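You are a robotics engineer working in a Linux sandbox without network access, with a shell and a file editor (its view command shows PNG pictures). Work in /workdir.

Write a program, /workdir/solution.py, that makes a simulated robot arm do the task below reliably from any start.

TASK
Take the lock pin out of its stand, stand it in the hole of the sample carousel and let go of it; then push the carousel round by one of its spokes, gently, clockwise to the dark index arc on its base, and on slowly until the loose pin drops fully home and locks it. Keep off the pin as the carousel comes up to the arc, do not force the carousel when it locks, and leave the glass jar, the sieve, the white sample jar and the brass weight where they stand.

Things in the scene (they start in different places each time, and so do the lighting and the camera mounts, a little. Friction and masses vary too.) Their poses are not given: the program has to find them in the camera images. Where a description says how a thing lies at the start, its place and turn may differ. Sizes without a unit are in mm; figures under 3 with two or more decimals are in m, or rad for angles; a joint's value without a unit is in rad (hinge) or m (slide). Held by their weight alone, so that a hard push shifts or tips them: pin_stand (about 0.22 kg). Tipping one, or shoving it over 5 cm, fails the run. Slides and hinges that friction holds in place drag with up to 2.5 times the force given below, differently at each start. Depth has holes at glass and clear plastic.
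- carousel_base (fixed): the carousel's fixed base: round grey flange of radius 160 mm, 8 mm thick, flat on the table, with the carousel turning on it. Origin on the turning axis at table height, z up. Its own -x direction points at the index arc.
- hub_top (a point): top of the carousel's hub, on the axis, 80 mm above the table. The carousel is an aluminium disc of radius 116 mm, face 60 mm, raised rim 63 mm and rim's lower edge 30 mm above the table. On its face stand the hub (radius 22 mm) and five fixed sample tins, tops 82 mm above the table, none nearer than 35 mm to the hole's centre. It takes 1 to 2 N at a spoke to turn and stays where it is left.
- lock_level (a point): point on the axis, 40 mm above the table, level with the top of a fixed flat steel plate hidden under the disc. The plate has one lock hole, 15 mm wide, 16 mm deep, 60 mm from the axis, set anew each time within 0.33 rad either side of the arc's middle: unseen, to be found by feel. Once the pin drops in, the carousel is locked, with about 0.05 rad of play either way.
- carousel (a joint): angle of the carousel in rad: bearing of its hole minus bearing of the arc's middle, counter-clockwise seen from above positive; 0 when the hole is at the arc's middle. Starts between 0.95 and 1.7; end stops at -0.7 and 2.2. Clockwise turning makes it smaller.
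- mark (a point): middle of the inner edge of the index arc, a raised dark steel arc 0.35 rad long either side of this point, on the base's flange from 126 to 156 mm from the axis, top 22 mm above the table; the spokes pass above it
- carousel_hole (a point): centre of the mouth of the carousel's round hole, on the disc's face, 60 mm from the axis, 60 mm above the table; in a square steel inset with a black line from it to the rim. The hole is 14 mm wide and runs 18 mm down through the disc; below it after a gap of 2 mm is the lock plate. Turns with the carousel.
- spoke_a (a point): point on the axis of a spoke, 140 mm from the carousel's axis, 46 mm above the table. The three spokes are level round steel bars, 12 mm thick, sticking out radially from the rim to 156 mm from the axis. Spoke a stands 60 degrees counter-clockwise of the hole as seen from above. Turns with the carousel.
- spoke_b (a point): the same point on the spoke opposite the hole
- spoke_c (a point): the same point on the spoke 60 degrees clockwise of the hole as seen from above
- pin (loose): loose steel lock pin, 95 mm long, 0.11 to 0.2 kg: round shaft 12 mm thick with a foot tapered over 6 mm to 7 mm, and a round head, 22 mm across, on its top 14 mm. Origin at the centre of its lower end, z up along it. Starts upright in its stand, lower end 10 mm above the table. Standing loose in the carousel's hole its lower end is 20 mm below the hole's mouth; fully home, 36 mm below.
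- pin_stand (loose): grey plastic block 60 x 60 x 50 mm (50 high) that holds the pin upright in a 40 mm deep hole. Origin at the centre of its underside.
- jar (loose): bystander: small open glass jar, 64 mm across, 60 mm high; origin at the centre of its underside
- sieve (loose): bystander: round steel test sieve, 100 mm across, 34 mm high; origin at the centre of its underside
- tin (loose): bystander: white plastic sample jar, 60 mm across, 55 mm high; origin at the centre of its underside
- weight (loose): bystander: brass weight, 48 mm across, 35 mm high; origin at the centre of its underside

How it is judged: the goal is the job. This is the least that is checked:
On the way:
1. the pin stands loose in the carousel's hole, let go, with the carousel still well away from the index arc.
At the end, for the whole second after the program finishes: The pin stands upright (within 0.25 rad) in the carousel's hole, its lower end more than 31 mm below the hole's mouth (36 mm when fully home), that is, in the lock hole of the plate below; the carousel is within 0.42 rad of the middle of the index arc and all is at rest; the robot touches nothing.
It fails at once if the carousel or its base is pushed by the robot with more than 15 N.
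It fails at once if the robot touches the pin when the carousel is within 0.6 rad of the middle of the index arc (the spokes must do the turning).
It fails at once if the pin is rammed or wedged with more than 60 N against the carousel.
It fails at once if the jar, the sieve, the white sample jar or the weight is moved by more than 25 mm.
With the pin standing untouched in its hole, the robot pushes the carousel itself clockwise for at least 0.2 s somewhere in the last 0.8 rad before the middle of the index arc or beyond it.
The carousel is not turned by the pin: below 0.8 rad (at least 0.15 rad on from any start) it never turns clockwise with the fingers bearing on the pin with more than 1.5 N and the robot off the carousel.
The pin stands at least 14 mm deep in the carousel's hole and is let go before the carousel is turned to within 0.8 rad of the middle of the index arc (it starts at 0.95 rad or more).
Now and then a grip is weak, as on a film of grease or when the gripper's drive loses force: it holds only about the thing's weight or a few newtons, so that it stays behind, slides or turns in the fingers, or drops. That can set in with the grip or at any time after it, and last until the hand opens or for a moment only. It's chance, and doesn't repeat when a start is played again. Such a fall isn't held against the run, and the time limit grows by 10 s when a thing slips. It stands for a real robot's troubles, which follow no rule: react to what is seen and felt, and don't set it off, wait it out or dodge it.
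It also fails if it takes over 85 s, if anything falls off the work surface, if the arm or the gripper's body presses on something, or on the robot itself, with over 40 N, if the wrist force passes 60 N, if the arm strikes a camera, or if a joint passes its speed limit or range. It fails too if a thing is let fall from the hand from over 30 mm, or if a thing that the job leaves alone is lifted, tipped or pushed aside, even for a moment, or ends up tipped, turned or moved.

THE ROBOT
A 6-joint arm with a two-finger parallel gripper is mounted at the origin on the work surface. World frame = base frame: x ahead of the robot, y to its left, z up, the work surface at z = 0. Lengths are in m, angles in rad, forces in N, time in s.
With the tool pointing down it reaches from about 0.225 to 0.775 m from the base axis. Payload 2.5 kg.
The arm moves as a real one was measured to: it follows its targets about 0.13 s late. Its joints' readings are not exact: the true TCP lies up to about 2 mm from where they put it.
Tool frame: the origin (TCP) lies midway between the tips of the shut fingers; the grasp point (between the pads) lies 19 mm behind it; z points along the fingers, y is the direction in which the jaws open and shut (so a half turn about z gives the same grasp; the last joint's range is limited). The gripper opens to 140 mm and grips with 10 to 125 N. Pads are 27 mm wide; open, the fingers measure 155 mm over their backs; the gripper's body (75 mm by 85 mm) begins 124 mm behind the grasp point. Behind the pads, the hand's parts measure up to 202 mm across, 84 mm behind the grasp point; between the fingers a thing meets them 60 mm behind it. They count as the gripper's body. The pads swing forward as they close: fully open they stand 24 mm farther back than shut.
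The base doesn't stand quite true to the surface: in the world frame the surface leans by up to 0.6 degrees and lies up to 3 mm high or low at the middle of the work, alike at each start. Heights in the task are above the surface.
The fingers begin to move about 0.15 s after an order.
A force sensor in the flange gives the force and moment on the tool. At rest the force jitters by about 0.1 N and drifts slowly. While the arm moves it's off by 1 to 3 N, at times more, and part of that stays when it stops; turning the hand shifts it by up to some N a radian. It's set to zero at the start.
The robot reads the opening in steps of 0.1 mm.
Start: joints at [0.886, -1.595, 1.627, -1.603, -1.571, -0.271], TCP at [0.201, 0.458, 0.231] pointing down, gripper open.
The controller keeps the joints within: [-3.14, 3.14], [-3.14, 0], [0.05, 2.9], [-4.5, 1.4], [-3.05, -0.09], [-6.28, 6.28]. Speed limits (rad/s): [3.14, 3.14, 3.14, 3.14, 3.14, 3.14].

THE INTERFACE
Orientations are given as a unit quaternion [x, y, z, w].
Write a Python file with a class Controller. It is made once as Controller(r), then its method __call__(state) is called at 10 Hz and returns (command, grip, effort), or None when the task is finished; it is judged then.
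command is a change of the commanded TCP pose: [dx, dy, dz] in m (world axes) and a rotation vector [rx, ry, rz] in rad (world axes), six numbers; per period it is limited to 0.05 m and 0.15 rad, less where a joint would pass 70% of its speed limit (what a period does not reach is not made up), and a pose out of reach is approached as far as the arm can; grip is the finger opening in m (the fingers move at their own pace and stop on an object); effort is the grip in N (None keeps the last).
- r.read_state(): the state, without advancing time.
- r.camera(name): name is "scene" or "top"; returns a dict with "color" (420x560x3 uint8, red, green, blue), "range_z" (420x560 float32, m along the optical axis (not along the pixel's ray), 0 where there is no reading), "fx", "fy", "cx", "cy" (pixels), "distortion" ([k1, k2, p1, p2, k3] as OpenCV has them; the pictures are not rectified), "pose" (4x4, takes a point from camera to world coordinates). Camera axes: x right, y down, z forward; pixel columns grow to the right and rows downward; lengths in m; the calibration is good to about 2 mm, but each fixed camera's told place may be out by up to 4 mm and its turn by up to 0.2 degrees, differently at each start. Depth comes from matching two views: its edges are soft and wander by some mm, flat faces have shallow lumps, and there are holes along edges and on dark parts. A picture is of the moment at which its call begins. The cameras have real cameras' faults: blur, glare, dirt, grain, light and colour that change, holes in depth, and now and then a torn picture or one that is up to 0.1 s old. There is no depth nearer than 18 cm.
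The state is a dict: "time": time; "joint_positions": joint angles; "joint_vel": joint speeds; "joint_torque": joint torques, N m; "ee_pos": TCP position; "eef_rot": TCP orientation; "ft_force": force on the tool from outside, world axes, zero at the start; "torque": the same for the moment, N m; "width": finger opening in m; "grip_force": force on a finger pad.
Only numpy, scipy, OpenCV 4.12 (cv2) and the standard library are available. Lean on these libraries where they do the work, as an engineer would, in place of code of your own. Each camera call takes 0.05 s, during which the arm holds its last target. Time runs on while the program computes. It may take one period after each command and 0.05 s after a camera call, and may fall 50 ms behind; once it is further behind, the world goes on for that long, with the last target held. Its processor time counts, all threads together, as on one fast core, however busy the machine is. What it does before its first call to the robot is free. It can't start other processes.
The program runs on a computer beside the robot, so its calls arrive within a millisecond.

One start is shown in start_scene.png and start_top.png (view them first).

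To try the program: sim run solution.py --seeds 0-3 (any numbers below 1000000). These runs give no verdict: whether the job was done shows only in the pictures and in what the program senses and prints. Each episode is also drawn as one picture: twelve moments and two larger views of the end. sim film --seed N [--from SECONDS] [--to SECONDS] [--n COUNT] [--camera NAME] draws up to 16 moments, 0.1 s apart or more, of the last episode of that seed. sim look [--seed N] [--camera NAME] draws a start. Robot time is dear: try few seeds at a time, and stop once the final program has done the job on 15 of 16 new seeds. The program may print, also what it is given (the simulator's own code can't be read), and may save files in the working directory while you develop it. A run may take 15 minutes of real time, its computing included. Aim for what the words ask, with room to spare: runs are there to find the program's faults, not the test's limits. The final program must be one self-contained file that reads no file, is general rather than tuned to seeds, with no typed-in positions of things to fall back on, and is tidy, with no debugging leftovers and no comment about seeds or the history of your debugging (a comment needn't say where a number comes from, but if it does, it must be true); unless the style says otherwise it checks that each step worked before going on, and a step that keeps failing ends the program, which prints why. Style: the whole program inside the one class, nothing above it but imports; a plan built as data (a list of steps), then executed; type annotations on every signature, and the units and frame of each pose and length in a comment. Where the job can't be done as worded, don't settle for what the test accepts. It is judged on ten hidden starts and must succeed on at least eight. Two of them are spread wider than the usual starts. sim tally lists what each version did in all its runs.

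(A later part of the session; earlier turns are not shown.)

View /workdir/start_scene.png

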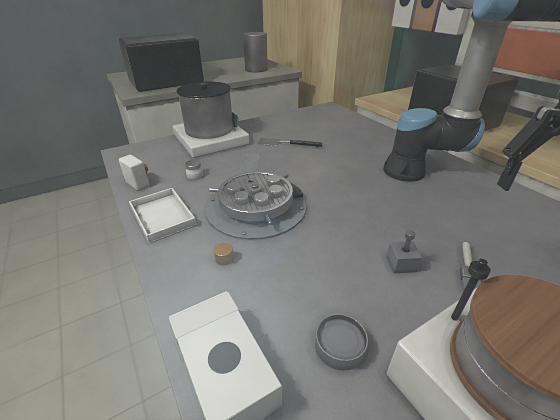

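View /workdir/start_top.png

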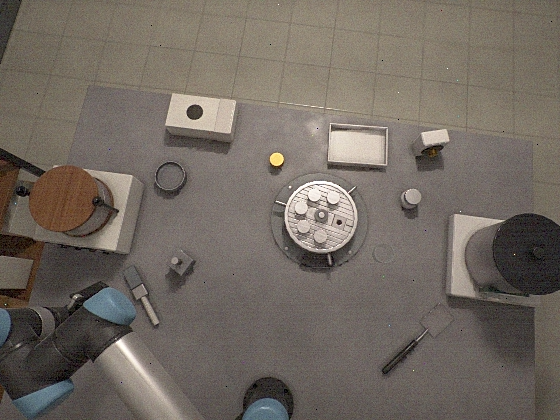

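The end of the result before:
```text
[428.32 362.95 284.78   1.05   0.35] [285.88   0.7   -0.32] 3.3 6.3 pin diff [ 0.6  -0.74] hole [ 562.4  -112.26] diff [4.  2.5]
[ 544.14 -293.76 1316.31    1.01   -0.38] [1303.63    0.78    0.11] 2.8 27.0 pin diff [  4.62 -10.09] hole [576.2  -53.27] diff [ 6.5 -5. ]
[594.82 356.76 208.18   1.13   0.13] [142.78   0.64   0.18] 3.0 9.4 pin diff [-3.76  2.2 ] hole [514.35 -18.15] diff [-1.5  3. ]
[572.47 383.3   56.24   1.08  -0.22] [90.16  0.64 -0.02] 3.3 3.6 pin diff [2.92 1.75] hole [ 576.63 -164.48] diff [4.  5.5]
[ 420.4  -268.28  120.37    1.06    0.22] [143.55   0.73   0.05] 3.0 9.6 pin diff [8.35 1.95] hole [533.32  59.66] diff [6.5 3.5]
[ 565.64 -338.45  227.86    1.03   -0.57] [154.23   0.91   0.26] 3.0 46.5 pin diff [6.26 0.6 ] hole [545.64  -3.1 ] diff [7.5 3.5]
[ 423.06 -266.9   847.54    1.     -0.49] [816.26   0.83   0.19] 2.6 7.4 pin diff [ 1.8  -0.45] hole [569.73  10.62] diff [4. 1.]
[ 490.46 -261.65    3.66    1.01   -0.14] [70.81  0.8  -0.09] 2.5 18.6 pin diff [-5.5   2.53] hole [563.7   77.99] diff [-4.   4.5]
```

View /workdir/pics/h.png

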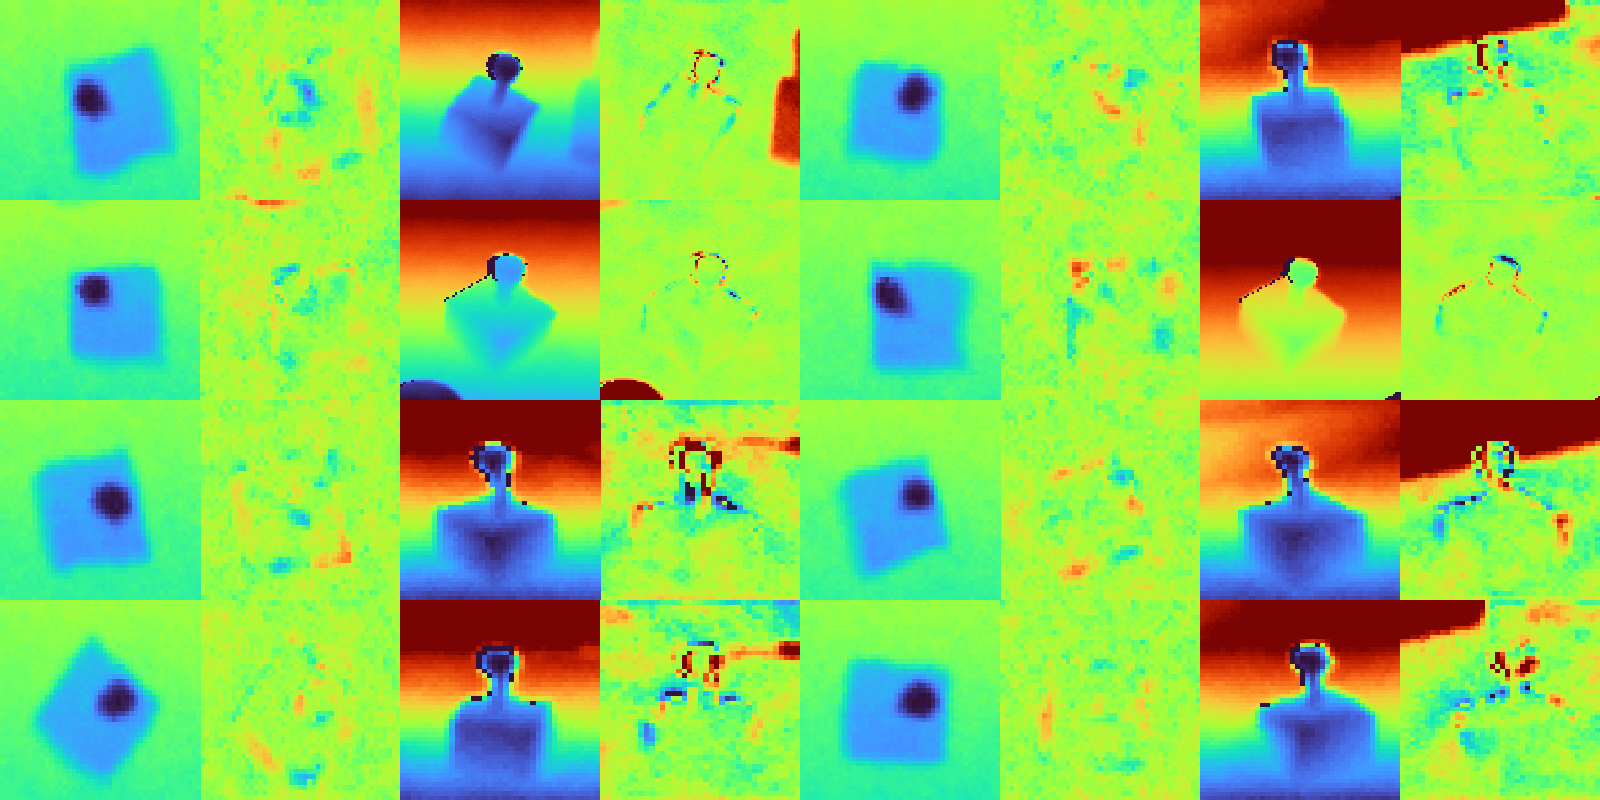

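```bash
cd /workdir; cat > solution.py <<'E'
import warnings
from collections.abc import Callable, Generator
from types import SimpleNamespace
from typing import Any

import cv2
import numpy as np
from scipy import ndimage
from scipy.optimize import least_squares
from scipy.spatial.transform import Rotation


class Controller:
    Motion = Generator[None, None, Any]
    UP = np.array([0.0, 0.0, 1.0])
    DT = 0.1

    def __init__(self, r: Any) -> None:
        self.r = r
        self.state = r.read_state()
        self.rays = {}
        self.grip, self.effort = 0.06, 40.0
        self.table_rot, self.table_pos = Rotation.identity(), np.zeros(3)
        self.run = self._execute()

    def __call__(self, state):
        self.state = state
        try:
            next(self.run)
        except StopIteration:
            return None
        move = self.table_rot.apply(self.pos - self.sent[0])
        turn = self.table_rot.apply((self.rot * self.sent[1].inv()).as_rotvec())
        self.sent = (self.pos.copy(), self.rot)
        return np.r_[move, turn], self.grip, self.effort

    def _tcp(self):
        inv = self.table_rot.inv()
        return inv.apply(self.state["ee_pos"] - self.table_pos), inv * Rotation.from_quat(self.state["eef_rot"])

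    def _sync(self):
        self.pos, self.rot = self._tcp()
        self.sent = (self.pos.copy(), self.rot)

    def _look(self, name, frames=5):
        shots = [self.r.camera(name) for _ in range(frames)]
        cam = shots[0]
        matrix = np.array([[cam["fx"], 0, cam["cx"]], [0, cam["fy"], cam["cy"]], [0, 0, 1]])
        stack = np.sort([s["range_z"] for s in shots], axis=0)
        count = (stack > 0).sum(0)
        depth = np.take_along_axis(stack, (frames - 1 - count // 2).clip(0)[None], 0)[0].astype(float)
        depth[count <= frames // 3] = np.nan
        gray = np.median([cv2.cvtColor(s["color"], cv2.COLOR_RGB2GRAY) for s in shots], axis=0).astype(np.float32)
        if name not in self.rays:
            pixels = np.indices(depth.shape, float)[::-1].reshape(2, -1).T.copy()
            flat = cv2.undistortPoints(pixels[:, None], matrix, cam["distortion"]).reshape(*depth.shape, 2)
            rays = np.dstack([flat, np.ones(depth.shape)]) @ cam["pose"][:3, :3].T
            points = (cam["pose"][:3, 3] + rays * depth[..., None])[::3, ::3].reshape(-1, 3)
            reach = np.hypot(points[:, 0], points[:, 1])
            points = points[(reach > 0.2) & (reach < 0.8) & (points[:, 0] > 0.15) & (abs(points[:, 2]) < 0.03)]
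            basis = np.c_[points[:, :2], np.ones(len(points))]
            keep = np.ones(len(points), bool)
            for band in (0.01, 0.006, 0.004, 0.003):
                plane = np.linalg.lstsq(basis[keep], points[keep, 2], rcond=None)[0]
                keep = abs(basis @ plane - points[:, 2]) < band
            level = Rotation.from_rotvec([plane[1], -plane[0], 0]).as_matrix()
            self.rays[name] = SimpleNamespace(plane=plane, rays=rays @ level, axes=level.T @ cam["pose"][:3, :3],
                origin=(cam["pose"][:3, 3] - plane[2] * self.UP) @ level, matrix=matrix, distortion=cam["distortion"])
        view = SimpleNamespace(**vars(self.rays[name]), depth=depth, gray=gray)
        view.points = view.origin + view.rays * depth[..., None]
        return view

    @staticmethod
    def _project(view, points):
        local = (points.reshape(-1, 3) - view.origin) @ view.axes
        pixels = cv2.projectPoints(local, np.zeros(3), np.zeros(3), view.matrix, view.distortion)[0]
        return pixels.reshape(*points.shape[:-1], 2).astype(np.float32)

    def _sample(self, view, image, xy, height):
        points = np.dstack([xy, np.full(xy.shape[:2], height)])
        return cv2.remap(image.astype(np.float32), self._project(view, points), None, cv2.INTER_LINEAR)

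    @staticmethod
    def _unit(bearing):
        return np.stack([np.cos(bearing), np.sin(bearing), np.zeros_like(bearing)], -1)

    def _ring(self, view, centre, radii, bearings, height):
        xy = centre[:2] + radii[:, None, None] * self._unit(bearings)[:, :2]
        return self._sample(view, view.points[..., 2], xy, height)

    def _find_carousel(self, view):
        step = 0.005
        grid = np.dstack(np.meshgrid(np.arange(0, 1, step), np.arange(-0.6, 0.6, step), indexing="ij"))
        heights = self._sample(view, view.points[..., 2], grid, 0.06)
        radius = np.hypot(*np.mgrid[-30:31, -30:31]) * step
        disc, skirt = radius < 0.11, (radius > 0.125) & (radius < 0.15)
        score = cv2.filter2D(1.0 * (abs(heights - 0.07) < 0.02), -1, disc / disc.sum())
        score *= cv2.filter2D(1.0 * (heights < 0.035), -1, skirt / skirt.sum())
        centre = np.r_[grid.reshape(-1, 2)[score.argmax()], 0]
        bearings = np.radians(np.arange(0, 360, 0.5))
        radii = np.arange(0.1, 0.135, 0.001)
        reach = radii[0] + 0.001 * (self._ring(view, centre, radii, bearings, 0.062) > 0.045).sum(0)
        rim = centre + reach[:, None] * self._unit(bearings)
        fit = least_squares(lambda p: np.hypot(*(rim[:, :2] - p[:2]).T) - p[2], [*centre[:2], 0.116], loss="cauchy", f_scale=0.0015)
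        centre[:2] = fit.x[:2]
        radii = np.arange(0.13, 0.151, 0.003)
        bars = (np.nan_to_num(self._ring(view, centre, radii, bearings, 0.048)) - 0.025).clip(0, 0.025).mean(0)
        bars = ndimage.gaussian_filter1d(bars, 4, mode="wrap")
        spoke = bearings[bars.reshape(3, -1).sum(0).argmax()]
        gaps = spoke + np.pi / 3 * np.array([1, 3, 5])
        tins = [np.nanmean(self._ring(view, centre, np.arange(0.05, 0.09, 0.005), g + np.linspace(-0.5, 0.5, 21), 0.08)) for g in gaps]
        bearing = gaps[np.argmin(tins)]
        guess = centre + 0.06 * self._unit(bearing)
        offsets = np.arange(-0.025, 0.025, 0.0005)
        grid = np.dstack(np.meshgrid(offsets, offsets, indexing="ij"))
        patch = self._sample(view, view.gray, guess[:2] + grid, 0.06)
        spot = cv2.GaussianBlur(patch, (0, 0), 8) - cv2.GaussianBlur(patch, (0, 0), 18)
        spot[np.hypot(*grid.T).T > 0.008] = 0
        hole = np.r_[guess[:2] + grid.reshape(-1, 2)[spot.argmin()], 0.06]
        flange = self._ring(view, centre, radii, bearings, 0.022)
        raised = np.where(np.isnan(flange) | (flange > 0.03), 0.003, (flange - 0.015).clip(-0.005, 0.005)).mean(0)
        raised = ndimage.uniform_filter1d(raised, 80, mode="wrap")
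        arc = bearings[raised.argmax()]
        self.dbg = dict(score=score.max(), r=fit.x[2], tins=tins, spot=spot.min()/patch.mean(), dh=hole-guess, raised=raised.max(), angle=(bearing-arc)%(2*np.pi), arc=arc, c=centre)
        return centre, hole, bearing, arc

    @staticmethod
    def _hit_cylinder(origin, rays, base, axis, radius, length):
        start = origin - base
        along, rate = start @ axis, rays @ axis
        off, drift = start - along * axis, rays - rate[..., None] * axis
        a, b = (drift * drift).sum(-1), drift @ off
        gap = b * b - a * (off @ off - radius**2)
        root = np.sqrt(gap.clip(0))
        caps = -along / rate, (length - along) / rate
        near = np.maximum((-b - root) / a, np.minimum(*caps))
        return np.where(near < np.minimum((-b + root) / a, np.maximum(*caps)), near, np.inf)

    def _hit_pin(self, origin, rays, foot, axis):
        return np.minimum(self._hit_cylinder(origin, rays, foot, axis, 0.006, 0.081),
                          self._hit_cylinder(origin, rays, foot + 0.081 * axis, axis, 0.011, 0.014))

    def _hit_stand(self, origin, rays, xy, yaw):
        axes, half = Rotation.from_rotvec(yaw * self.UP).as_matrix(), np.array([0.03, 0.03, 0.025])
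        start, rate = (origin - [*xy, 0.025]) @ axes, rays @ axes
        faces = (-half - start) / rate, (half - start) / rate
        near = np.minimum(*faces).max(-1)
        return np.where(near < np.maximum(*faces).min(-1), near, np.inf)

    def _fit(self, view, middle, render, guesses, steps):
        corners = self._project(view, middle + 0.055 * (2 * np.indices((2, 2, 2)).reshape(3, -1).T - 1))
        (u0, v0), (u1, v1) = corners.min(0).astype(int).clip(0), corners.max(0).astype(int)
        depth = view.depth[v0:v1, u0:u1]
        rays = cv2.resize(view.rays[v0:v1, u0:u1], None, fx=2, fy=2)
        def residual(p):
            image = cv2.resize(render(p, rays), depth.shape[::-1], interpolation=cv2.INTER_AREA)
            return np.nan_to_num(cv2.GaussianBlur(image, (0, 0), 1.0) - depth).ravel()
        def jacobian(p):
            return np.array([(residual(p + e) - residual(p - e)) / (2 * e.sum()) for e in np.diag(steps)]).T
        guess = min(guesses, key=lambda p: abs(residual(p)).sum())
        fit = least_squares(residual, guess, jacobian, loss="soft_l1", f_scale=0.003, x_scale=steps, max_nfev=8)
        return fit.x, np.mean(abs(fit.fun))

    def _find_stand(self, view):
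        h = view.points[..., 2]
        labels, n = ndimage.label(h > 0.088)
        best = None
        for i, box in enumerate(ndimage.find_objects(labels), 1):
            blob = view.points[box][labels[box] == i]
            mid = np.median(blob, 0)
            if not (8 < len(blob) < 90 and 0.095 < blob[:, 2].max() < 0.115 and 0.2 < np.hypot(*mid[:2]) < 0.8):
                continue
            def render(p, rays):
                return np.minimum.reduce([-view.origin[2] / rays[..., 2], self._hit_stand(view.origin, rays, p[:2], p[2]), self._hit_pin(view.origin, rays, np.r_[p[:2], 0.01], self.UP)])
            p, err = self._fit(view, np.r_[mid[:2], 0.055], render, [np.r_[mid[:2], a] for a in np.arange(0, 1.57, 0.26)], [0.001, 0.001, 0.04])
            if best is None or err < best[1]:
                best = p, err
        return best

    def _wait(self, ticks):
        for _ in range(ticks):
            yield

    def _tare(self, ticks=3):
        forces = []
        for _ in range(ticks):
            yield
            forces.append(self.state["ft_force"])
        return np.mean(forces, 0)

    def _move(self, pos, rot=None, speed=0.3, settle=4):
        start, turn0 = self.pos.copy(), self.rot
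        turn = np.zeros(3) if rot is None else (rot * turn0.inv()).as_rotvec()
        length = np.linalg.norm(pos - start)
        ticks = int(np.ceil(max(1.5 * length / speed, 1.5 * np.linalg.norm(turn) / 1.2, np.sqrt(6 * length / 1.5), self.DT) / self.DT))
        for k in np.arange(1, ticks + 1) / ticks:
            share = k * k * (3 - 2 * k)
            self.pos, self.rot = start + share * (pos - start), Rotation.from_rotvec(share * turn) * turn0
            yield
        yield from self._wait(settle)

    def _down(self, jaw):
        options = [Rotation.from_matrix(np.c_[np.cross(y, -self.UP), y, -self.UP]) for y in (self._unit(jaw), -self._unit(jaw))]
        return min(options, key=lambda r: (r * self.rot.inv()).magnitude())

    def _execute(self):
        top, scene = self._look("top", 7), self._look("scene", 3)
        plane = (top.plane + scene.plane) / 2
        self.table_rot, self.table_pos = Rotation.from_rotvec([plane[1], -plane[0], 0]), plane[2] * self.UP
        self._sync()
        centre, hole, bearing, arc = self._find_carousel(top)
        p, err = self._find_stand(top)
        print(self.dbg, p, err)
        yield
        sight = hole - scene.origin
        rot = self._down(np.arctan2(sight[1], sight[0]) + np.pi / 2)
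        jaw = rot.apply([0, 1, 0])
        self.tag = "approach"
        yield from self._move(np.r_[p[:2], 0.17], rot, 0.4, 0)
        yield from self._move(np.r_[p[:2], 0.076], None, 0.2)
        self.grip = 0.046
        yield from self._wait(3)
        zero = yield from self._tare()
        self.tag = "feel"
        while self.grip > 0.02:
            self.grip -= 0.001
            yield
            f = (self.state["ft_force"] - zero) @ jaw
            if abs(f) > 0.45 and self.state["width"] > 0.023:
                w = self.state["width"]
                self.grip = w + 0.002
                print("touch", w, f)
                yield from self._move(self.pos + jaw * np.sign(f) * ((w - 0.022) / 2 + 0.001))
                break
        self.tag = "close"
        self.grip = 0.0
        yield from self._wait(8)
        shift = self.pos[:2] - p[:2]
        self.tag = "lift"
        yield from self._move(np.r_[self.pos[:2], 0.18], None, 0.2, 0)
        self.tag = "carry"
        yield from self._move(np.r_[hole[:2] + shift, 0.18], None, 0.4, 0)
        yield from self._move(np.r_[hole[:2] + shift, 0.136], None, 0.2)
        self.snap("hover")
        zero = yield from self._tare()
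        self.tag = "insert"
        while self.pos[2] > 0.1:
            f = self.state["ft_force"] - zero
            if np.linalg.norm(f) > 6:
                break
            self.pos = self.pos - 0.0006 * self.UP
            yield
        self.tag = "hold"
        yield from self._wait(5)
        self.snap("in")
        if self.pos[2] > 0.112:
            return
        self.grip = 0.05
        yield from self._wait(6)
        yield from self._move(np.r_[self.pos[:2], 0.17], None, 0.2, 0)
        self.grip = 0.0
        a = bearing + np.pi / 3 + 0.25
        centre = centre + np.r_[shift, 0]
        yield from self._move(centre + 0.142 * self._unit(a) + 0.17 * self.UP, self._down(a + np.pi / 2), 0.3, 0)
        yield from self._move(centre + 0.142 * self._unit(a) + 0.034 * self.UP, None, 0.15)
        self.snap("spoke")
        zero = yield from self._tare()
        self.tag = "push"
        angle = (bearing - arc) % (2 * np.pi) + 0.25
        k = 0
        while angle > -0.4:
            f = (self.state["ft_force"] - zero) @ self._unit(a + np.pi / 2)
            if f > 7.5:
                break
            d = 0.015 if angle > 0.55 else 0.003
            a -= d; angle -= d
            self.pos, self.rot = centre + 0.142 * self._unit(a) + 0.034 * self.UP, self._down(a + np.pi / 2)
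            k += 1
            if k % 30 == 0: self.snap("push")
            yield
        print("stop", angle)
        self.tag = "back"
        yield from self._move(self.pos + 0.006 * self._unit(a + np.pi / 2))
        self.snap("locked")
        yield from self._move(np.r_[self.pos[:2], 0.2])
        self.snap("end")
E
cat > harness_tail.py <<'E'

import pickle, os, time as _t
_Base = Controller
class Controller(_Base):
    def __init__(self, r):
        self.log, self.snaps, self.tag = [], [], ''
        super().__init__(r)
    def snap(self, tag):
        self.snaps.append((tag, self.state, {n: [self.r.camera(n) for _ in range(2)] for n in ('top', 'scene')}))
    def __call__(self, state):
        try:
            out = super().__call__(state)
        except Exception:
            import traceback; traceback.print_exc(); out = None
        self.log.append(dict(state, tag=self.tag, cmd=self.pos.copy(), tcp=self._tcp()[0], grip=self.grip))
        if out is None or len(self.log) % 100 == 0:
            pickle.dump((self.log, self.snaps, self.rays), open('/workdir/data/last.pkl', 'wb'))
        return out
E
cat solution.py harness_tail.py > dev.py; sim run dev.py --seeds 0-0; ls pics
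cat > show.py <<'E'
import pickle,sys,numpy as np
np.set_printoptions(precision=1,suppress=True,linewidth=170,floatmode='fixed')
log,snaps,_=pickle.load(open(sys.argv[1],'rb'))
a,b=float(sys.argv[2]),float(sys.argv[3]); st=int(sys.argv[4]) if len(sys.argv)>4 else 1
for l in log[::st]:
    if a<=l['time']<=b: print(f"{l['time']:.2f} {l['tag'][:8]:8}",l['tcp']*1000,(l['cmd']-l['tcp'])*1000,l['ft_force'],f"w{l['width']*1000:.1f} g{l['grip']*1000:.0f} {l['grip_force']:.1f}")
E
python3 show.py data/last.pkl 0 19
```

```text
seed 0: ran (30.71 s, 0.11 s of it while the program computed)
  peaks (forces smoothed over 0.04 s; joint_speed as a share of its limit): {'wrist_N': 9.72, 'joint_speed': 0.36}
  printed:
    {'score': np.float64(0.9641043347591317), 'r': np.float64(0.11482266375336891), 'tins': [np.float32(0.07102232), np.float32(0.057864655), np.float32(0.07053691)], 'spot': np.float32(-0.3972014), 'dh': array([0.0015, 0.0005, 0.06  ]), 'raised': np.float32(0.004532541), 'angle': np.float64(1.3351768777756616), 'arc': np.float64(2.670353755551324), 'c': array([ 0.60004503, -0.06743797,  0.        ])} [0.42836793 0.36320069 0.28135614] 0.0021968970329721144
    stop 0.8201768777756653
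seed 0 drawn, picture: /workdir/pics/film_9_0.png
1 run
all_scene.png
all_top.png
film_9_0.png
h.png
0.00          [203.2 458.0 234.9] [0.0 0.0 0.0] [0.0 0.0 0.0] w140.1 g60 0.0
0.71 approach [203.2 458.1 234.9] [ 5.2 -2.2 -1.5] [-0.1 -0.2  0.0] w140.1 g60 0.0
0.81 approach [204.2 457.7 234.7] [18.7 -7.9 -5.5] [-0.9  0.1 -0.1] w130.1 g60 0.0
0.91 approach [209.5 455.5 233.2] [ 34.8 -14.8 -10.1] [-1.4  0.2 -0.7] w105.2 g60 0.0
1.01 approach [222.4 450.2 229.4] [ 48.5 -20.7 -14.1] [-0.6  1.0 -0.5] w80.2 g60 0.0
1.11 approach [242.4 442.0 223.7] [ 58.1 -24.9 -16.9] [-0.7  1.1 -0.4] w60.3 g60 0.0
1.21 approach [267.7 431.6 216.4] [ 63.4 -27.4 -18.4] [ 0.4  1.6 -0.4] w60.0 g60 0.0
1.31 approach [296.4 419.6 208.2] [ 64.3 -27.9 -18.7] [-2.5  1.1 -0.6] w60.0 g60 0.0
1.41 approach [326.3 407.0 199.6] [ 60.9 -26.5 -17.7] [-0.3  1.6 -0.8] w60.0 g60 0.0
1.51 approach [355.6 394.6 191.1] [ 53.2 -23.1 -15.5] [ 1.2  0.6 -0.8] w60.0 g60 0.0
1.61 approach [382.1 383.2 183.4] [ 41.0 -17.8 -11.9] [0.6 1.5 0.5] w60.0 g60 0.0
1.71 approach [403.8 373.8 177.1] [ 24.5 -10.6  -7.1] [ 1.4  0.1 -0.5] w60.0 g60 0.0
1.81 approach [418.8 367.3 172.6] [ 9.6 -4.1 -6.7] [ 0.9 -0.0 -0.9] w60.0 g60 0.0
1.91 approach [426.0 364.2 170.0] [  2.3  -1.0 -14.7] [ 1.1 -0.5 -0.0] w60.0 g60 0.0
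2.01 approach [428.1 363.4 165.4] [  0.3  -0.2 -25.2] [ 0.5 -0.0  0.8] w60.0 g60 0.0
2.11 approach [428.5 363.4 156.0] [ -0.2  -0.2 -33.0] [0.0 0.4 0.7] w60.0 g60 0.0
2.21 approach [428.6 363.4 141.9] [ -0.3  -0.1 -36.2] [-1.7  0.3  0.6] w60.0 g60 0.0
2.31 approach [428.6 363.3 125.6] [ -0.2  -0.1 -34.9] [0.2 1.0 1.2] w60.0 g60 0.0
2.41 approach [428.5 363.3 108.8] [ -0.2  -0.1 -28.7] [ 0.8  0.1 -0.6] w60.0 g60 0.0
2.51 approach [428.4 363.2  93.8] [ -0.0  -0.0 -17.8] [-0.6 -0.7 -1.2] w60.0 g60 0.0
2.61 approach [428.2 363.1  83.0] [ 0.1  0.1 -7.0] [ 0.4 -0.2 -1.0] w60.0 g60 0.0
2.71 approach [428.3 363.1  77.7] [ 0.1  0.1 -1.7] [ 0.0  0.2 -0.9] w60.0 g60 0.0
2.81 approach [428.3 363.2  76.3] [ 0.1  0.0 -0.3] [ 0.1  0.1 -0.1] w60.0 g60 0.0
2.91 approach [428.3 363.2  76.0] [ 0.0  0.0 -0.0] [ 0.1 -0.4  0.1] w60.0 g60 0.0
3.01 approach [428.4 363.2  76.0] [ 0.0 -0.0 -0.0] [ 0.2 -0.0  0.3] w60.0 g46 0.0
3.11 approach [428.4 363.2  76.0] [-0.0  0.0 -0.0] [0.3 0.4 0.1] w60.0 g46 0.0
3.21 approach [428.4 363.2  76.0] [-0.0 -0.0 -0.0] [ 0.2  0.0 -0.4] w50.1 g46 0.0
3.31 approach [428.4 363.2  76.0] [-0.0 -0.0 -0.0] [ 0.2  0.0 -0.3] w46.0 g46 0.0
3.41 approach [428.4 363.2  76.0] [-0.0  0.0  0.0] [-0.0 -0.2 -0.1] w46.0 g46 0.0
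3.51 approach [428.4 363.2  76.0] [-0.0  0.0 -0.0] [ 0.3  0.0 -0.2] w46.0 g46 0.0
3.61 feel     [428.4 363.2  76.0] [ 0.0 -0.0 -0.0] [-0.0  0.1 -0.1] w46.0 g45 0.0
3.71 feel     [428.4 363.2  76.0] [-0.0 -0.0 -0.0] [ 0.1 -0.1 -0.3] w46.0 g44 0.0
3.81 feel     [428.4 363.2  76.0] [-0.0 -0.0 -0.0] [-0.0 -0.1 -0.4] w45.0 g43 0.0
3.91 feel     [428.4 363.2  76.0] [ 0.0 -0.0 -0.0] [ 0.3  0.2 -0.2] w44.1 g42 0.0
4.01 feel     [428.4 363.2  76.0] [ 0.0 -0.0  0.0] [ 0.4  0.2 -0.1] w43.1 g41 0.0
4.11 feel     [428.4 363.2  76.0] [-0.0 -0.0 -0.0] [0.2 0.2 0.0] w42.0 g40 0.0
4.21 feel     [428.4 363.2  76.0] [ 0.0 -0.0 -0.0] [ 0.1 -0.1 -0.1] w41.0 g39 0.0
4.31 feel     [428.4 363.2  76.0] [-0.0 -0.0 -0.0] [ 0.3 -0.0 -0.4] w40.1 g38 0.0
4.41 feel     [428.4 363.2  76.0] [ 0.0 -0.0 -0.0] [0.4 0.2 0.2] w39.0 g37 0.0
4.51 feel     [428.4 363.2  76.0] [-0.0 -0.0 -0.0] [ 0.2 -0.2 -0.1] w38.0 g36 0.0
4.61 feel     [428.4 363.2  76.0] [-0.0 -0.0 -0.0] [-0.1  0.1  0.1] w37.1 g35 0.0
4.71 feel     [428.4 363.2  76.0] [ 0.0  0.0 -0.0] [ 0.1 -0.0  0.1] w36.1 g34 0.0
4.81 feel     [428.4 363.2  76.0] [-0.0 -0.0 -0.0] [-0.0 -0.2  0.0] w35.0 g33 0.0
4.91 feel     [428.4 363.2  76.0] [-0.0  0.0 -0.0] [ 0.5 -0.0 -0.3] w34.0 g32 0.0
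5.01 feel     [428.4 363.2  76.0] [0.0 0.0 0.0] [ 0.2 -0.1 -0.1] w33.1 g31 0.0
5.11 feel     [428.4 363.2  76.0] [-0.0 -0.0 -0.0] [ 0.0 -0.2  0.3] w32.0 g30 0.0
5.21 feel     [428.4 363.2  76.0] [-0.0 -0.0 -0.0] [ 0.2  0.0 -0.2] w31.0 g29 0.0
5.31 feel     [428.4 363.2  76.0] [-0.0  0.0 -0.0] [ 0.1 -0.0 -0.2] w30.1 g28 0.0
5.41 feel     [428.4 363.2  76.0] [ 0.0 -0.0  0.0] [0.1 0.2 0.1] w29.1 g27 0.0
5.51 feel     [428.4 363.2  76.0] [-0.0  0.0 -0.0] [0.1 0.0 0.2] w28.0 g26 0.0
5.61 feel     [428.4 363.2  76.0] [ 0.0 -0.0  0.0] [0.3 0.1 0.2] w27.0 g25 0.0
5.71 feel     [428.4 363.2  76.0] [-0.0  0.0 -0.0] [ 0.2 -0.0  0.1] w26.1 g24 0.0
5.81 feel     [428.4 363.2  76.0] [ 0.0  0.0 -0.0] [ 0.3  0.5 -0.2] w25.0 g23 0.0
5.91 feel     [428.4 363.2  76.0] [ 0.0 -0.0 -0.0] [ 0.1  0.2 -0.1] w24.0 g22 0.0
6.01 feel     [428.4 363.2  76.0] [-0.0 -0.0 -0.0] [-0.0  0.1  0.1] w23.1 g21 0.0
6.11 feel     [428.4 363.2  76.0] [-0.0 -0.0 -0.0] [ 0.1 -0.2  0.1] w22.1 g20 0.1
6.21 close    [428.4 363.2  76.0] [-0.0 -0.0 -0.0] [ 0.1 -0.0  0.3] w21.3 g0 8.5
6.31 close    [428.4 363.2  76.1] [-0.1 -0.0 -0.1] [-0.0  0.1  0.7] w20.7 g0 18.6
6.41 close    [428.5 363.3  76.2] [-0.1 -0.1 -0.2] [0.2 0.1 1.8] w19.7 g0 38.9
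6.51 close    [428.5 363.3  76.2] [-0.1 -0.1 -0.2] [-0.1 -0.1  1.9] w19.7 g0 38.9
6.61 close    [428.5 363.3  76.2] [-0.1 -0.1 -0.2] [0.3 0.3 1.6] w19.7 g0 38.9
6.71 close    [428.5 363.3  76.2] [-0.1 -0.1 -0.2] [-0.2  0.1  1.6] w19.7 g0 38.9
6.81 close    [428.5 363.3  76.2] [-0.1 -0.1 -0.2] [ 0.3 -0.2  1.8] w19.7 g0 38.9
6.91 close    [428.5 363.3  76.2] [-0.1 -0.1 -0.2] [-0.1  0.2  1.7] w19.7 g0 38.9
7.01 lift     [428.5 363.3  76.2] [-0.1 -0.1  4.3] [ 0.2 -0.1  2.1] w19.7 g0 38.9
7.11 lift     [428.2 363.1  76.7] [ 0.1  0.1 15.6] [-0.1  0.6 -2.2] w19.7 g0 38.9
7.21 lift     [428.0 363.0  80.9] [ 0.3  0.2 28.0] [-0.1  0.4 -3.0] w19.7 g0 38.9
7.31 lift     [428.1 363.1  91.3] [ 0.3  0.1 36.7] [ 0.5  0.1 -3.0] w19.7 g0 38.9
7.41 lift     [428.3 363.2 106.7] [ 0.1  0.0 40.4] [-0.4  0.8 -2.2] w19.7 g0 38.9
7.51 lift     [428.4 363.2 124.9] [-0.1 -0.0 38.8] [-0.2  0.9 -2.5] w19.7 g0 38.9
7.61 lift     [428.5 363.3 143.5] [-0.2 -0.1 32.0] [-0.0  0.2 -2.5] w19.7 g0 38.9
7.71 lift     [428.6 363.3 160.1] [-0.2 -0.1 19.9] [-0.1  1.0 -1.7] w19.7 g0 38.9
7.81 carry    [428.6 363.3 172.1] [ 0.9 -4.0  7.9] [ 0.7  0.4 -1.4] w19.7 g0 38.9
7.91 carry    [428.7 362.6 178.0] [  3.8 -14.2   2.0] [ 0.1  1.2 -0.9] w19.7 g0 38.9
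8.01 carry    [429.7 358.6 179.5] [  7.7 -27.3   0.5] [-0.5  0.8 -1.8] w19.7 g0 38.9
8.11 carry    [432.4 348.7 179.8] [ 11.3 -39.9   0.2] [-0.1  1.1 -1.3] w19.7 g0 38.9
8.21 carry    [437.0 332.7 179.8] [ 14.3 -51.0   0.2] [-1.8  1.9 -0.8] w19.7 g0 38.9
8.31 carry    [443.2 311.2 179.9] [ 16.8 -60.4   0.1] [-0.5  0.5 -1.8] w19.7 g0 38.9
8.41 carry    [450.8 285.1 179.9] [ 18.8 -68.0   0.1] [-0.2  0.4 -1.3] w19.7 g0 38.9
8.51 carry    [459.4 255.0 179.9] [ 20.3 -73.8   0.1] [-0.5  3.0 -2.0] w19.7 g0 38.9
8.61 carry    [468.9 222.0 179.9] [ 21.3 -77.9   0.1] [-0.2 -0.9 -3.3] w19.7 g0 38.9
8.71 carry    [479.0 186.7 179.9] [ 21.8 -80.2   0.1] [ 0.2 -1.1 -0.3] w19.7 g0 38.9
8.81 carry    [489.4 150.1 179.9] [ 21.8 -80.6   0.1] [ 0.6  0.7 -2.8] w19.7 g0 38.9
8.91 carry    [499.9 112.9 179.9] [ 21.5 -79.3   0.1] [-0.1 -0.9 -1.3] w19.7 g0 38.9
9.01 carry    [510.3  76.0 179.9] [ 20.6 -76.2   0.1] [ 0.3 -0.0 -0.5] w19.7 g0 38.9
9.11 carry    [520.3  40.1 179.9] [ 19.3 -71.2   0.1] [-1.0 -0.5 -1.8] w19.7 g0 38.9
9.21 carry    [529.8   6.2 179.9] [ 17.4 -64.4   0.1] [-1.2 -1.6 -3.2] w19.7 g0 38.9
9.31 carry    [538.4 -25.0 179.9] [ 15.2 -55.8   0.1] [-0.1 -1.4 -2.5] w19.7 g0 38.9
9.41 carry    [546.1 -52.6 179.9] [ 12.4 -45.3   0.1] [-0.6 -0.6 -0.0] w19.7 g0 38.9
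9.51 carry    [552.4 -75.7 179.9] [  9.1 -33.0   0.1] [-0.3 -0.3 -2.2] w19.7 g0 38.9
9.61 carry    [557.3 -93.6 179.8] [  5.3 -18.9   0.2] [ 1.8 -1.3 -0.4] w19.7 g0 38.9
9.71 carry    [ 560.5 -105.4  179.8] [ 2.1 -7.2 -4.3] [ 0.1 -0.9 -2.4] w19.7 g0 38.9
9.81 carry    [ 562.1 -110.9  179.1] [  0.5  -1.7 -14.6] [ 0.3 -0.8 -1.0] w19.7 g0 39.0
9.91 carry    [ 562.6 -112.3  174.7] [  0.0  -0.3 -23.2] [-0.1  0.2 -0.6] w19.7 g0 39.0
10.01 carry    [ 562.7 -112.6  165.4] [ -0.1   0.0 -24.8] [-0.7  0.8 -2.2] w19.7 g0 39.0
10.11 carry    [ 562.6 -112.5  153.5] [  0.0  -0.0 -17.5] [ 0.3 -0.0 -1.5] w19.7 g0 38.9
10.21 carry    [ 562.4 -112.5  143.2] [ 0.2 -0.1 -7.2] [-0.7  0.4 -2.8] w19.7 g0 38.9
10.31 carry    [ 562.3 -112.4  137.6] [ 0.2 -0.1 -1.6] [ 0.2 -0.5 -2.4] w19.7 g0 38.9
10.41 carry    [ 562.4 -112.5  136.1] [ 0.2 -0.1 -0.1] [-0.2  0.2 -1.5] w19.7 g0 38.9
10.51 carry    [ 562.5 -112.5  135.9] [ 0.1 -0.1  0.1] [ 0.2  0.4 -1.4] w19.7 g0 39.0
10.61 carry    [ 562.5 -112.5  135.9] [ 0.1 -0.0  0.1] [ 0.0  0.1 -1.6] w19.7 g0 39.0
10.91 carry    [ 562.5 -112.5  135.8] [ 0.1 -0.0  0.2] [ 0.5  0.3 -1.4] w19.7 g0 38.9
11.01 carry    [ 562.5 -112.5  135.8] [ 0.1 -0.1  0.2] [ 0.2  0.3 -1.5] w19.7 g0 39.0
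11.11 insert   [ 562.5 -112.5  135.8] [ 0.1 -0.1 -0.4] [-0.1  0.4 -1.5] w19.7 g0 39.0
11.21 insert   [ 562.5 -112.5  135.7] [ 0.1 -0.0 -0.9] [ 0.1  0.4 -1.6] w19.7 g0 39.0
11.31 insert   [ 562.5 -112.5  135.3] [ 0.1 -0.1 -1.1] [-0.2  0.1 -1.7] w19.7 g0 39.0
11.41 insert   [ 562.5 -112.5  134.7] [ 0.1 -0.1 -1.1] [ 0.1 -0.2 -1.8] w19.7 g0 38.9
11.51 insert   [ 562.5 -112.5  134.1] [ 0.1 -0.0 -1.1] [ 0.0  0.2 -2.0] w19.7 g0 39.0
11.61 insert   [ 562.5 -112.5  133.5] [ 0.1 -0.0 -1.1] [-0.2  0.1 -1.6] w19.7 g0 38.9
11.71 insert   [ 562.5 -112.5  132.9] [ 0.1 -0.0 -1.1] [ 0.1  0.2 -1.3] w19.7 g0 38.9
11.81 insert   [ 562.5 -112.5  132.3] [ 0.1 -0.0 -1.1] [ 0.2  0.1 -1.6] w19.7 g0 39.0
11.91 insert   [ 562.5 -112.5  131.7] [ 0.1 -0.0 -1.1] [ 0.5 -0.0 -1.4] w19.7 g0 39.0
12.01 insert   [ 562.5 -112.5  131.1] [ 0.1 -0.1 -1.1] [ 0.5 -0.3 -2.2] w19.7 g0 38.9
12.11 insert   [ 562.5 -112.5  130.5] [ 0.1 -0.0 -1.1] [ 0.6 -0.1 -1.6] w19.7 g0 38.9
12.21 insert   [ 562.5 -112.5  129.9] [ 0.1 -0.1 -1.1] [ 0.1 -0.1 -1.5] w19.7 g0 38.9
12.31 insert   [ 562.5 -112.5  129.3] [ 0.1 -0.1 -1.1] [ 0.0  0.3 -1.5] w19.7 g0 38.9
12.41 insert   [ 562.5 -112.5  128.7] [ 0.1 -0.1 -1.1] [-0.4  0.5 -1.7] w19.7 g0 38.9
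12.51 insert   [ 562.5 -112.5  128.1] [ 0.1 -0.0 -1.1] [ 0.4  0.7 -1.7] w19.7 g0 38.9
12.61 insert   [ 562.5 -112.5  127.6] [ 0.1 -0.1 -1.2] [ 0.3  0.4 -1.5] w19.7 g0 39.0
12.71 insert   [ 562.5 -112.5  126.9] [ 0.1 -0.0 -1.1] [ 0.4  0.2 -1.4] w19.7 g0 39.0
12.81 insert   [ 562.5 -112.5  126.3] [ 0.1 -0.0 -1.1] [ 0.8  1.1 -1.5] w19.7 g0 38.9
12.91 insert   [ 562.5 -112.5  125.7] [ 0.1 -0.1 -1.1] [ 0.4  0.0 -1.6] w19.7 g0 39.0
13.01 insert   [ 562.5 -112.5  125.1] [ 0.1 -0.1 -1.1] [ 0.9 -0.3 -1.2] w19.7 g0 39.0
13.11 insert   [ 562.5 -112.5  124.6] [ 0.1 -0.0 -1.2] [ 0.9  0.2 -1.1] w19.7 g0 38.9
13.21 insert   [ 562.6 -112.6  124.0] [ 0.0  0.0 -1.2] [ 1.0 -0.3 -0.6] w19.7 g0 39.0
13.31 insert   [ 562.6 -112.6  123.5] [-0.1  0.0 -1.3] [ 1.0 -0.6 -0.5] w19.7 g0 39.0
13.41 insert   [ 562.7 -112.7  123.0] [-0.1  0.1 -1.4] [ 0.8 -0.8  0.0] w19.7 g0 39.1
13.51 insert   [ 562.8 -112.7  122.4] [-0.2  0.1 -1.4] [ 0.9 -0.4  0.6] w19.7 g0 39.1
13.61 insert   [ 562.8 -112.7  121.9] [-0.3  0.2 -1.5] [ 1.5 -0.6  1.0] w19.7 g0 39.1
13.71 insert   [ 562.9 -112.8  121.3] [-0.3  0.2 -1.5] [ 1.7 -1.2  1.4] w19.7 g0 39.2
13.81 insert   [ 563.0 -112.8  120.8] [-0.4  0.2 -1.6] [ 1.8 -1.2  1.9] w19.7 g0 39.2
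13.91 insert   [ 563.0 -112.8  120.3] [-0.5  0.3 -1.7] [ 1.9 -1.0  3.5] w19.7 g0 39.3
14.01 insert   [ 563.0 -112.8  119.6] [-0.5  0.3 -1.6] [ 2.5 -1.2  0.9] w19.7 g0 39.2
14.11 insert   [ 563.1 -112.9  119.0] [-0.5  0.3 -1.6] [ 2.8 -1.1  1.0] w19.7 g0 39.2
14.21 insert   [ 563.1 -112.9  118.4] [-0.5  0.3 -1.6] [ 3.1 -1.4  1.1] w19.7 g0 39.2
14.31 insert   [ 563.1 -112.9  117.9] [-0.5  0.3 -1.7] [ 3.0 -1.4  0.9] w19.7 g0 39.2
14.41 insert   [ 563.1 -112.9  117.3] [-0.5  0.3 -1.7] [ 3.1 -1.6  0.9] w19.7 g0 39.2
14.51 insert   [ 563.1 -112.9  116.7] [-0.5  0.3 -1.7] [ 3.2 -1.4  1.3] w19.7 g0 39.2
14.61 insert   [ 563.1 -112.9  116.1] [-0.5  0.3 -1.7] [ 3.2 -2.0  0.9] w19.7 g0 39.2
14.71 insert   [ 563.1 -112.9  115.5] [-0.5  0.3 -1.7] [ 3.3 -1.8  0.6] w19.7 g0 39.2
14.81 insert   [ 563.1 -112.9  114.9] [-0.5  0.3 -1.7] [ 3.7 -1.5  0.9] w19.7 g0 39.2
14.91 insert   [ 563.1 -112.9  114.3] [-0.5  0.3 -1.7] [ 3.2 -1.9  0.6] w19.7 g0 39.2
15.01 insert   [ 563.1 -112.9  113.7] [-0.5  0.3 -1.7] [ 3.0 -1.8  0.8] w19.7 g0 39.2
15.11 insert   [ 563.1 -112.9  113.1] [-0.5  0.4 -1.7] [ 3.4 -1.6  0.8] w19.7 g0 39.2
15.21 insert   [ 563.1 -112.9  112.5] [-0.6  0.3 -1.7] [ 3.1 -2.0  0.9] w19.7 g0 39.2
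15.31 insert   [ 563.1 -112.9  111.9] [-0.5  0.3 -1.7] [ 3.2 -2.0  0.9] w19.7 g0 39.2
15.41 insert   [ 563.1 -112.9  111.3] [-0.6  0.4 -1.7] [ 3.4 -2.3  1.2] w19.7 g0 39.2
15.51 insert   [ 563.1 -112.9  110.7] [-0.6  0.4 -1.7] [ 3.2 -2.2  0.7] w19.7 g0 39.2
15.61 insert   [ 563.2 -112.9  110.1] [-0.6  0.4 -1.7] [ 3.4 -2.2  0.8] w19.7 g0 39.2
15.71 insert   [ 563.1 -112.9  109.5] [-0.6  0.4 -1.7] [ 4.1 -1.6  1.2] w19.7 g0 39.2
15.81 insert   [ 563.2 -112.9  108.9] [-0.6  0.4 -1.7] [ 3.7 -2.1  0.8] w19.7 g0 39.2
15.91 insert   [ 563.2 -112.9  108.3] [-0.6  0.4 -1.7] [ 3.4 -1.1  0.6] w19.7 g0 39.2
16.01 insert   [ 563.2 -112.9  107.7] [-0.6  0.4 -1.7] [ 3.4 -1.3  1.1] w19.7 g0 39.2
16.11 insert   [ 563.2 -112.9  107.1] [-0.6  0.4 -1.7] [ 3.5 -1.6  0.8] w19.7 g0 39.2
16.21 hold     [ 563.2 -112.9  106.6] [-0.6  0.4 -1.2] [ 2.2 -1.2  5.3] w19.7 g0 39.7
16.31 hold     [ 563.4 -113.0  106.5] [-0.8  0.4 -1.1] [ 1.3 -1.1  9.3] w19.7 g0 39.9
16.41 hold     [ 563.4 -113.0  106.5] [-0.8  0.4 -1.1] [ 1.0 -0.6  9.8] w19.7 g0 40.0
16.51 hold     [ 563.4 -113.0  106.5] [-0.8  0.4 -1.1] [ 1.0 -0.5  9.7] w19.7 g0 40.0
16.61 hold     [ 563.4 -113.0  106.5] [-0.8  0.4 -1.1] [ 1.3 -0.4  9.5] w19.7 g0 40.0
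16.71 hold     [ 563.4 -113.0  106.4] [-0.8  0.4 -1.0] [ 1.4 -0.4 10.0] w19.7 g50 40.0
17.01 hold     [ 563.4 -113.0  106.4] [-0.8  0.4 -1.0] [ 1.2 -0.5  9.8] w19.7 g50 40.0
17.11 hold     [ 562.9 -112.7  105.9] [-0.3  0.1 -0.5] [-0.3  0.5  0.6] w29.5 g50 0.0
17.21 hold     [ 562.6 -112.6  105.4] [-0.0  0.0 -0.0] [ 0.2  0.1 -0.1] w49.6 g50 0.0
17.31 hold     [ 562.6 -112.6  105.4] [-0.0 -0.0 -0.0] [-0.2  0.1 -0.0] w50.1 g50 0.0
17.41 hold     [ 562.6 -112.6  105.4] [-0.0 -0.0 -0.0] [ 0.3  0.2 -0.1] w50.1 g50 0.0
17.51 hold     [ 562.6 -112.6  105.4] [-0.0 -0.0  4.8] [ 0.0 -0.3  0.1] w50.1 g50 0.0
17.61 hold     [ 562.5 -112.5  106.1] [ 0.1 -0.0 16.0] [-0.2  0.9 -0.8] w50.1 g50 0.0
17.71 hold     [ 562.4 -112.5  110.7] [ 0.2 -0.1 27.0] [-1.0  0.3 -1.3] w50.1 g50 0.0
17.81 hold     [ 562.5 -112.5  121.1] [ 0.1 -0.0 32.1] [ 0.1 -0.1 -0.9] w50.1 g50 0.0
17.91 hold     [ 562.7 -112.6  135.4] [-0.1  0.0 29.8] [ 0.3  0.8 -0.8] w50.1 g50 0.0
18.01 hold     [ 562.8 -112.7  150.3] [-0.2  0.1 19.7] [-0.2  0.6 -0.3] w50.1 g50 0.0
18.11 hold     [ 562.9 -112.7  162.0] [ 1.4 -1.0  8.0] [-0.2  0.2  0.2] w50.1 g0 0.0
18.21 hold     [ 563.1 -112.8  168.1] [ 5.9 -3.8  1.9] [-1.1 -0.1 -0.3] w50.1 g0 0.0
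18.31 hold     [ 564.7 -113.9  169.8] [11.6 -7.3  0.2] [-0.3 -0.3  0.1] w40.1 g0 0.0
18.41 hold     [ 569.0 -116.5  170.0] [ 16.7 -10.5  -0.0] [-1.0  0.4  0.6] w15.2 g0 0.0
18.51 hold     [ 575.8 -120.7  170.1] [ 20.8 -13.1  -0.1] [-1.4  0.7 -0.2] w0.1 g0 0.0
18.61 hold     [ 584.6 -126.3  170.2] [ 23.8 -14.9  -0.2] [-2.1  1.7 -0.7] w0.0 g0 0.0
18.71 hold     [ 595.2 -132.9  170.2] [ 25.7 -16.1  -0.2] [-1.5  1.0  0.3] w0.0 g0 0.0
18.81 hold     [ 606.8 -140.1  170.2] [ 26.5 -16.6  -0.2] [-1.2  2.5  0.5] w0.0 g0 0.0
18.91 hold     [ 619.0 -147.8  170.2] [ 26.2 -16.4  -0.2] [-1.9 -0.0 -0.1] w0.0 g0 0.0
```

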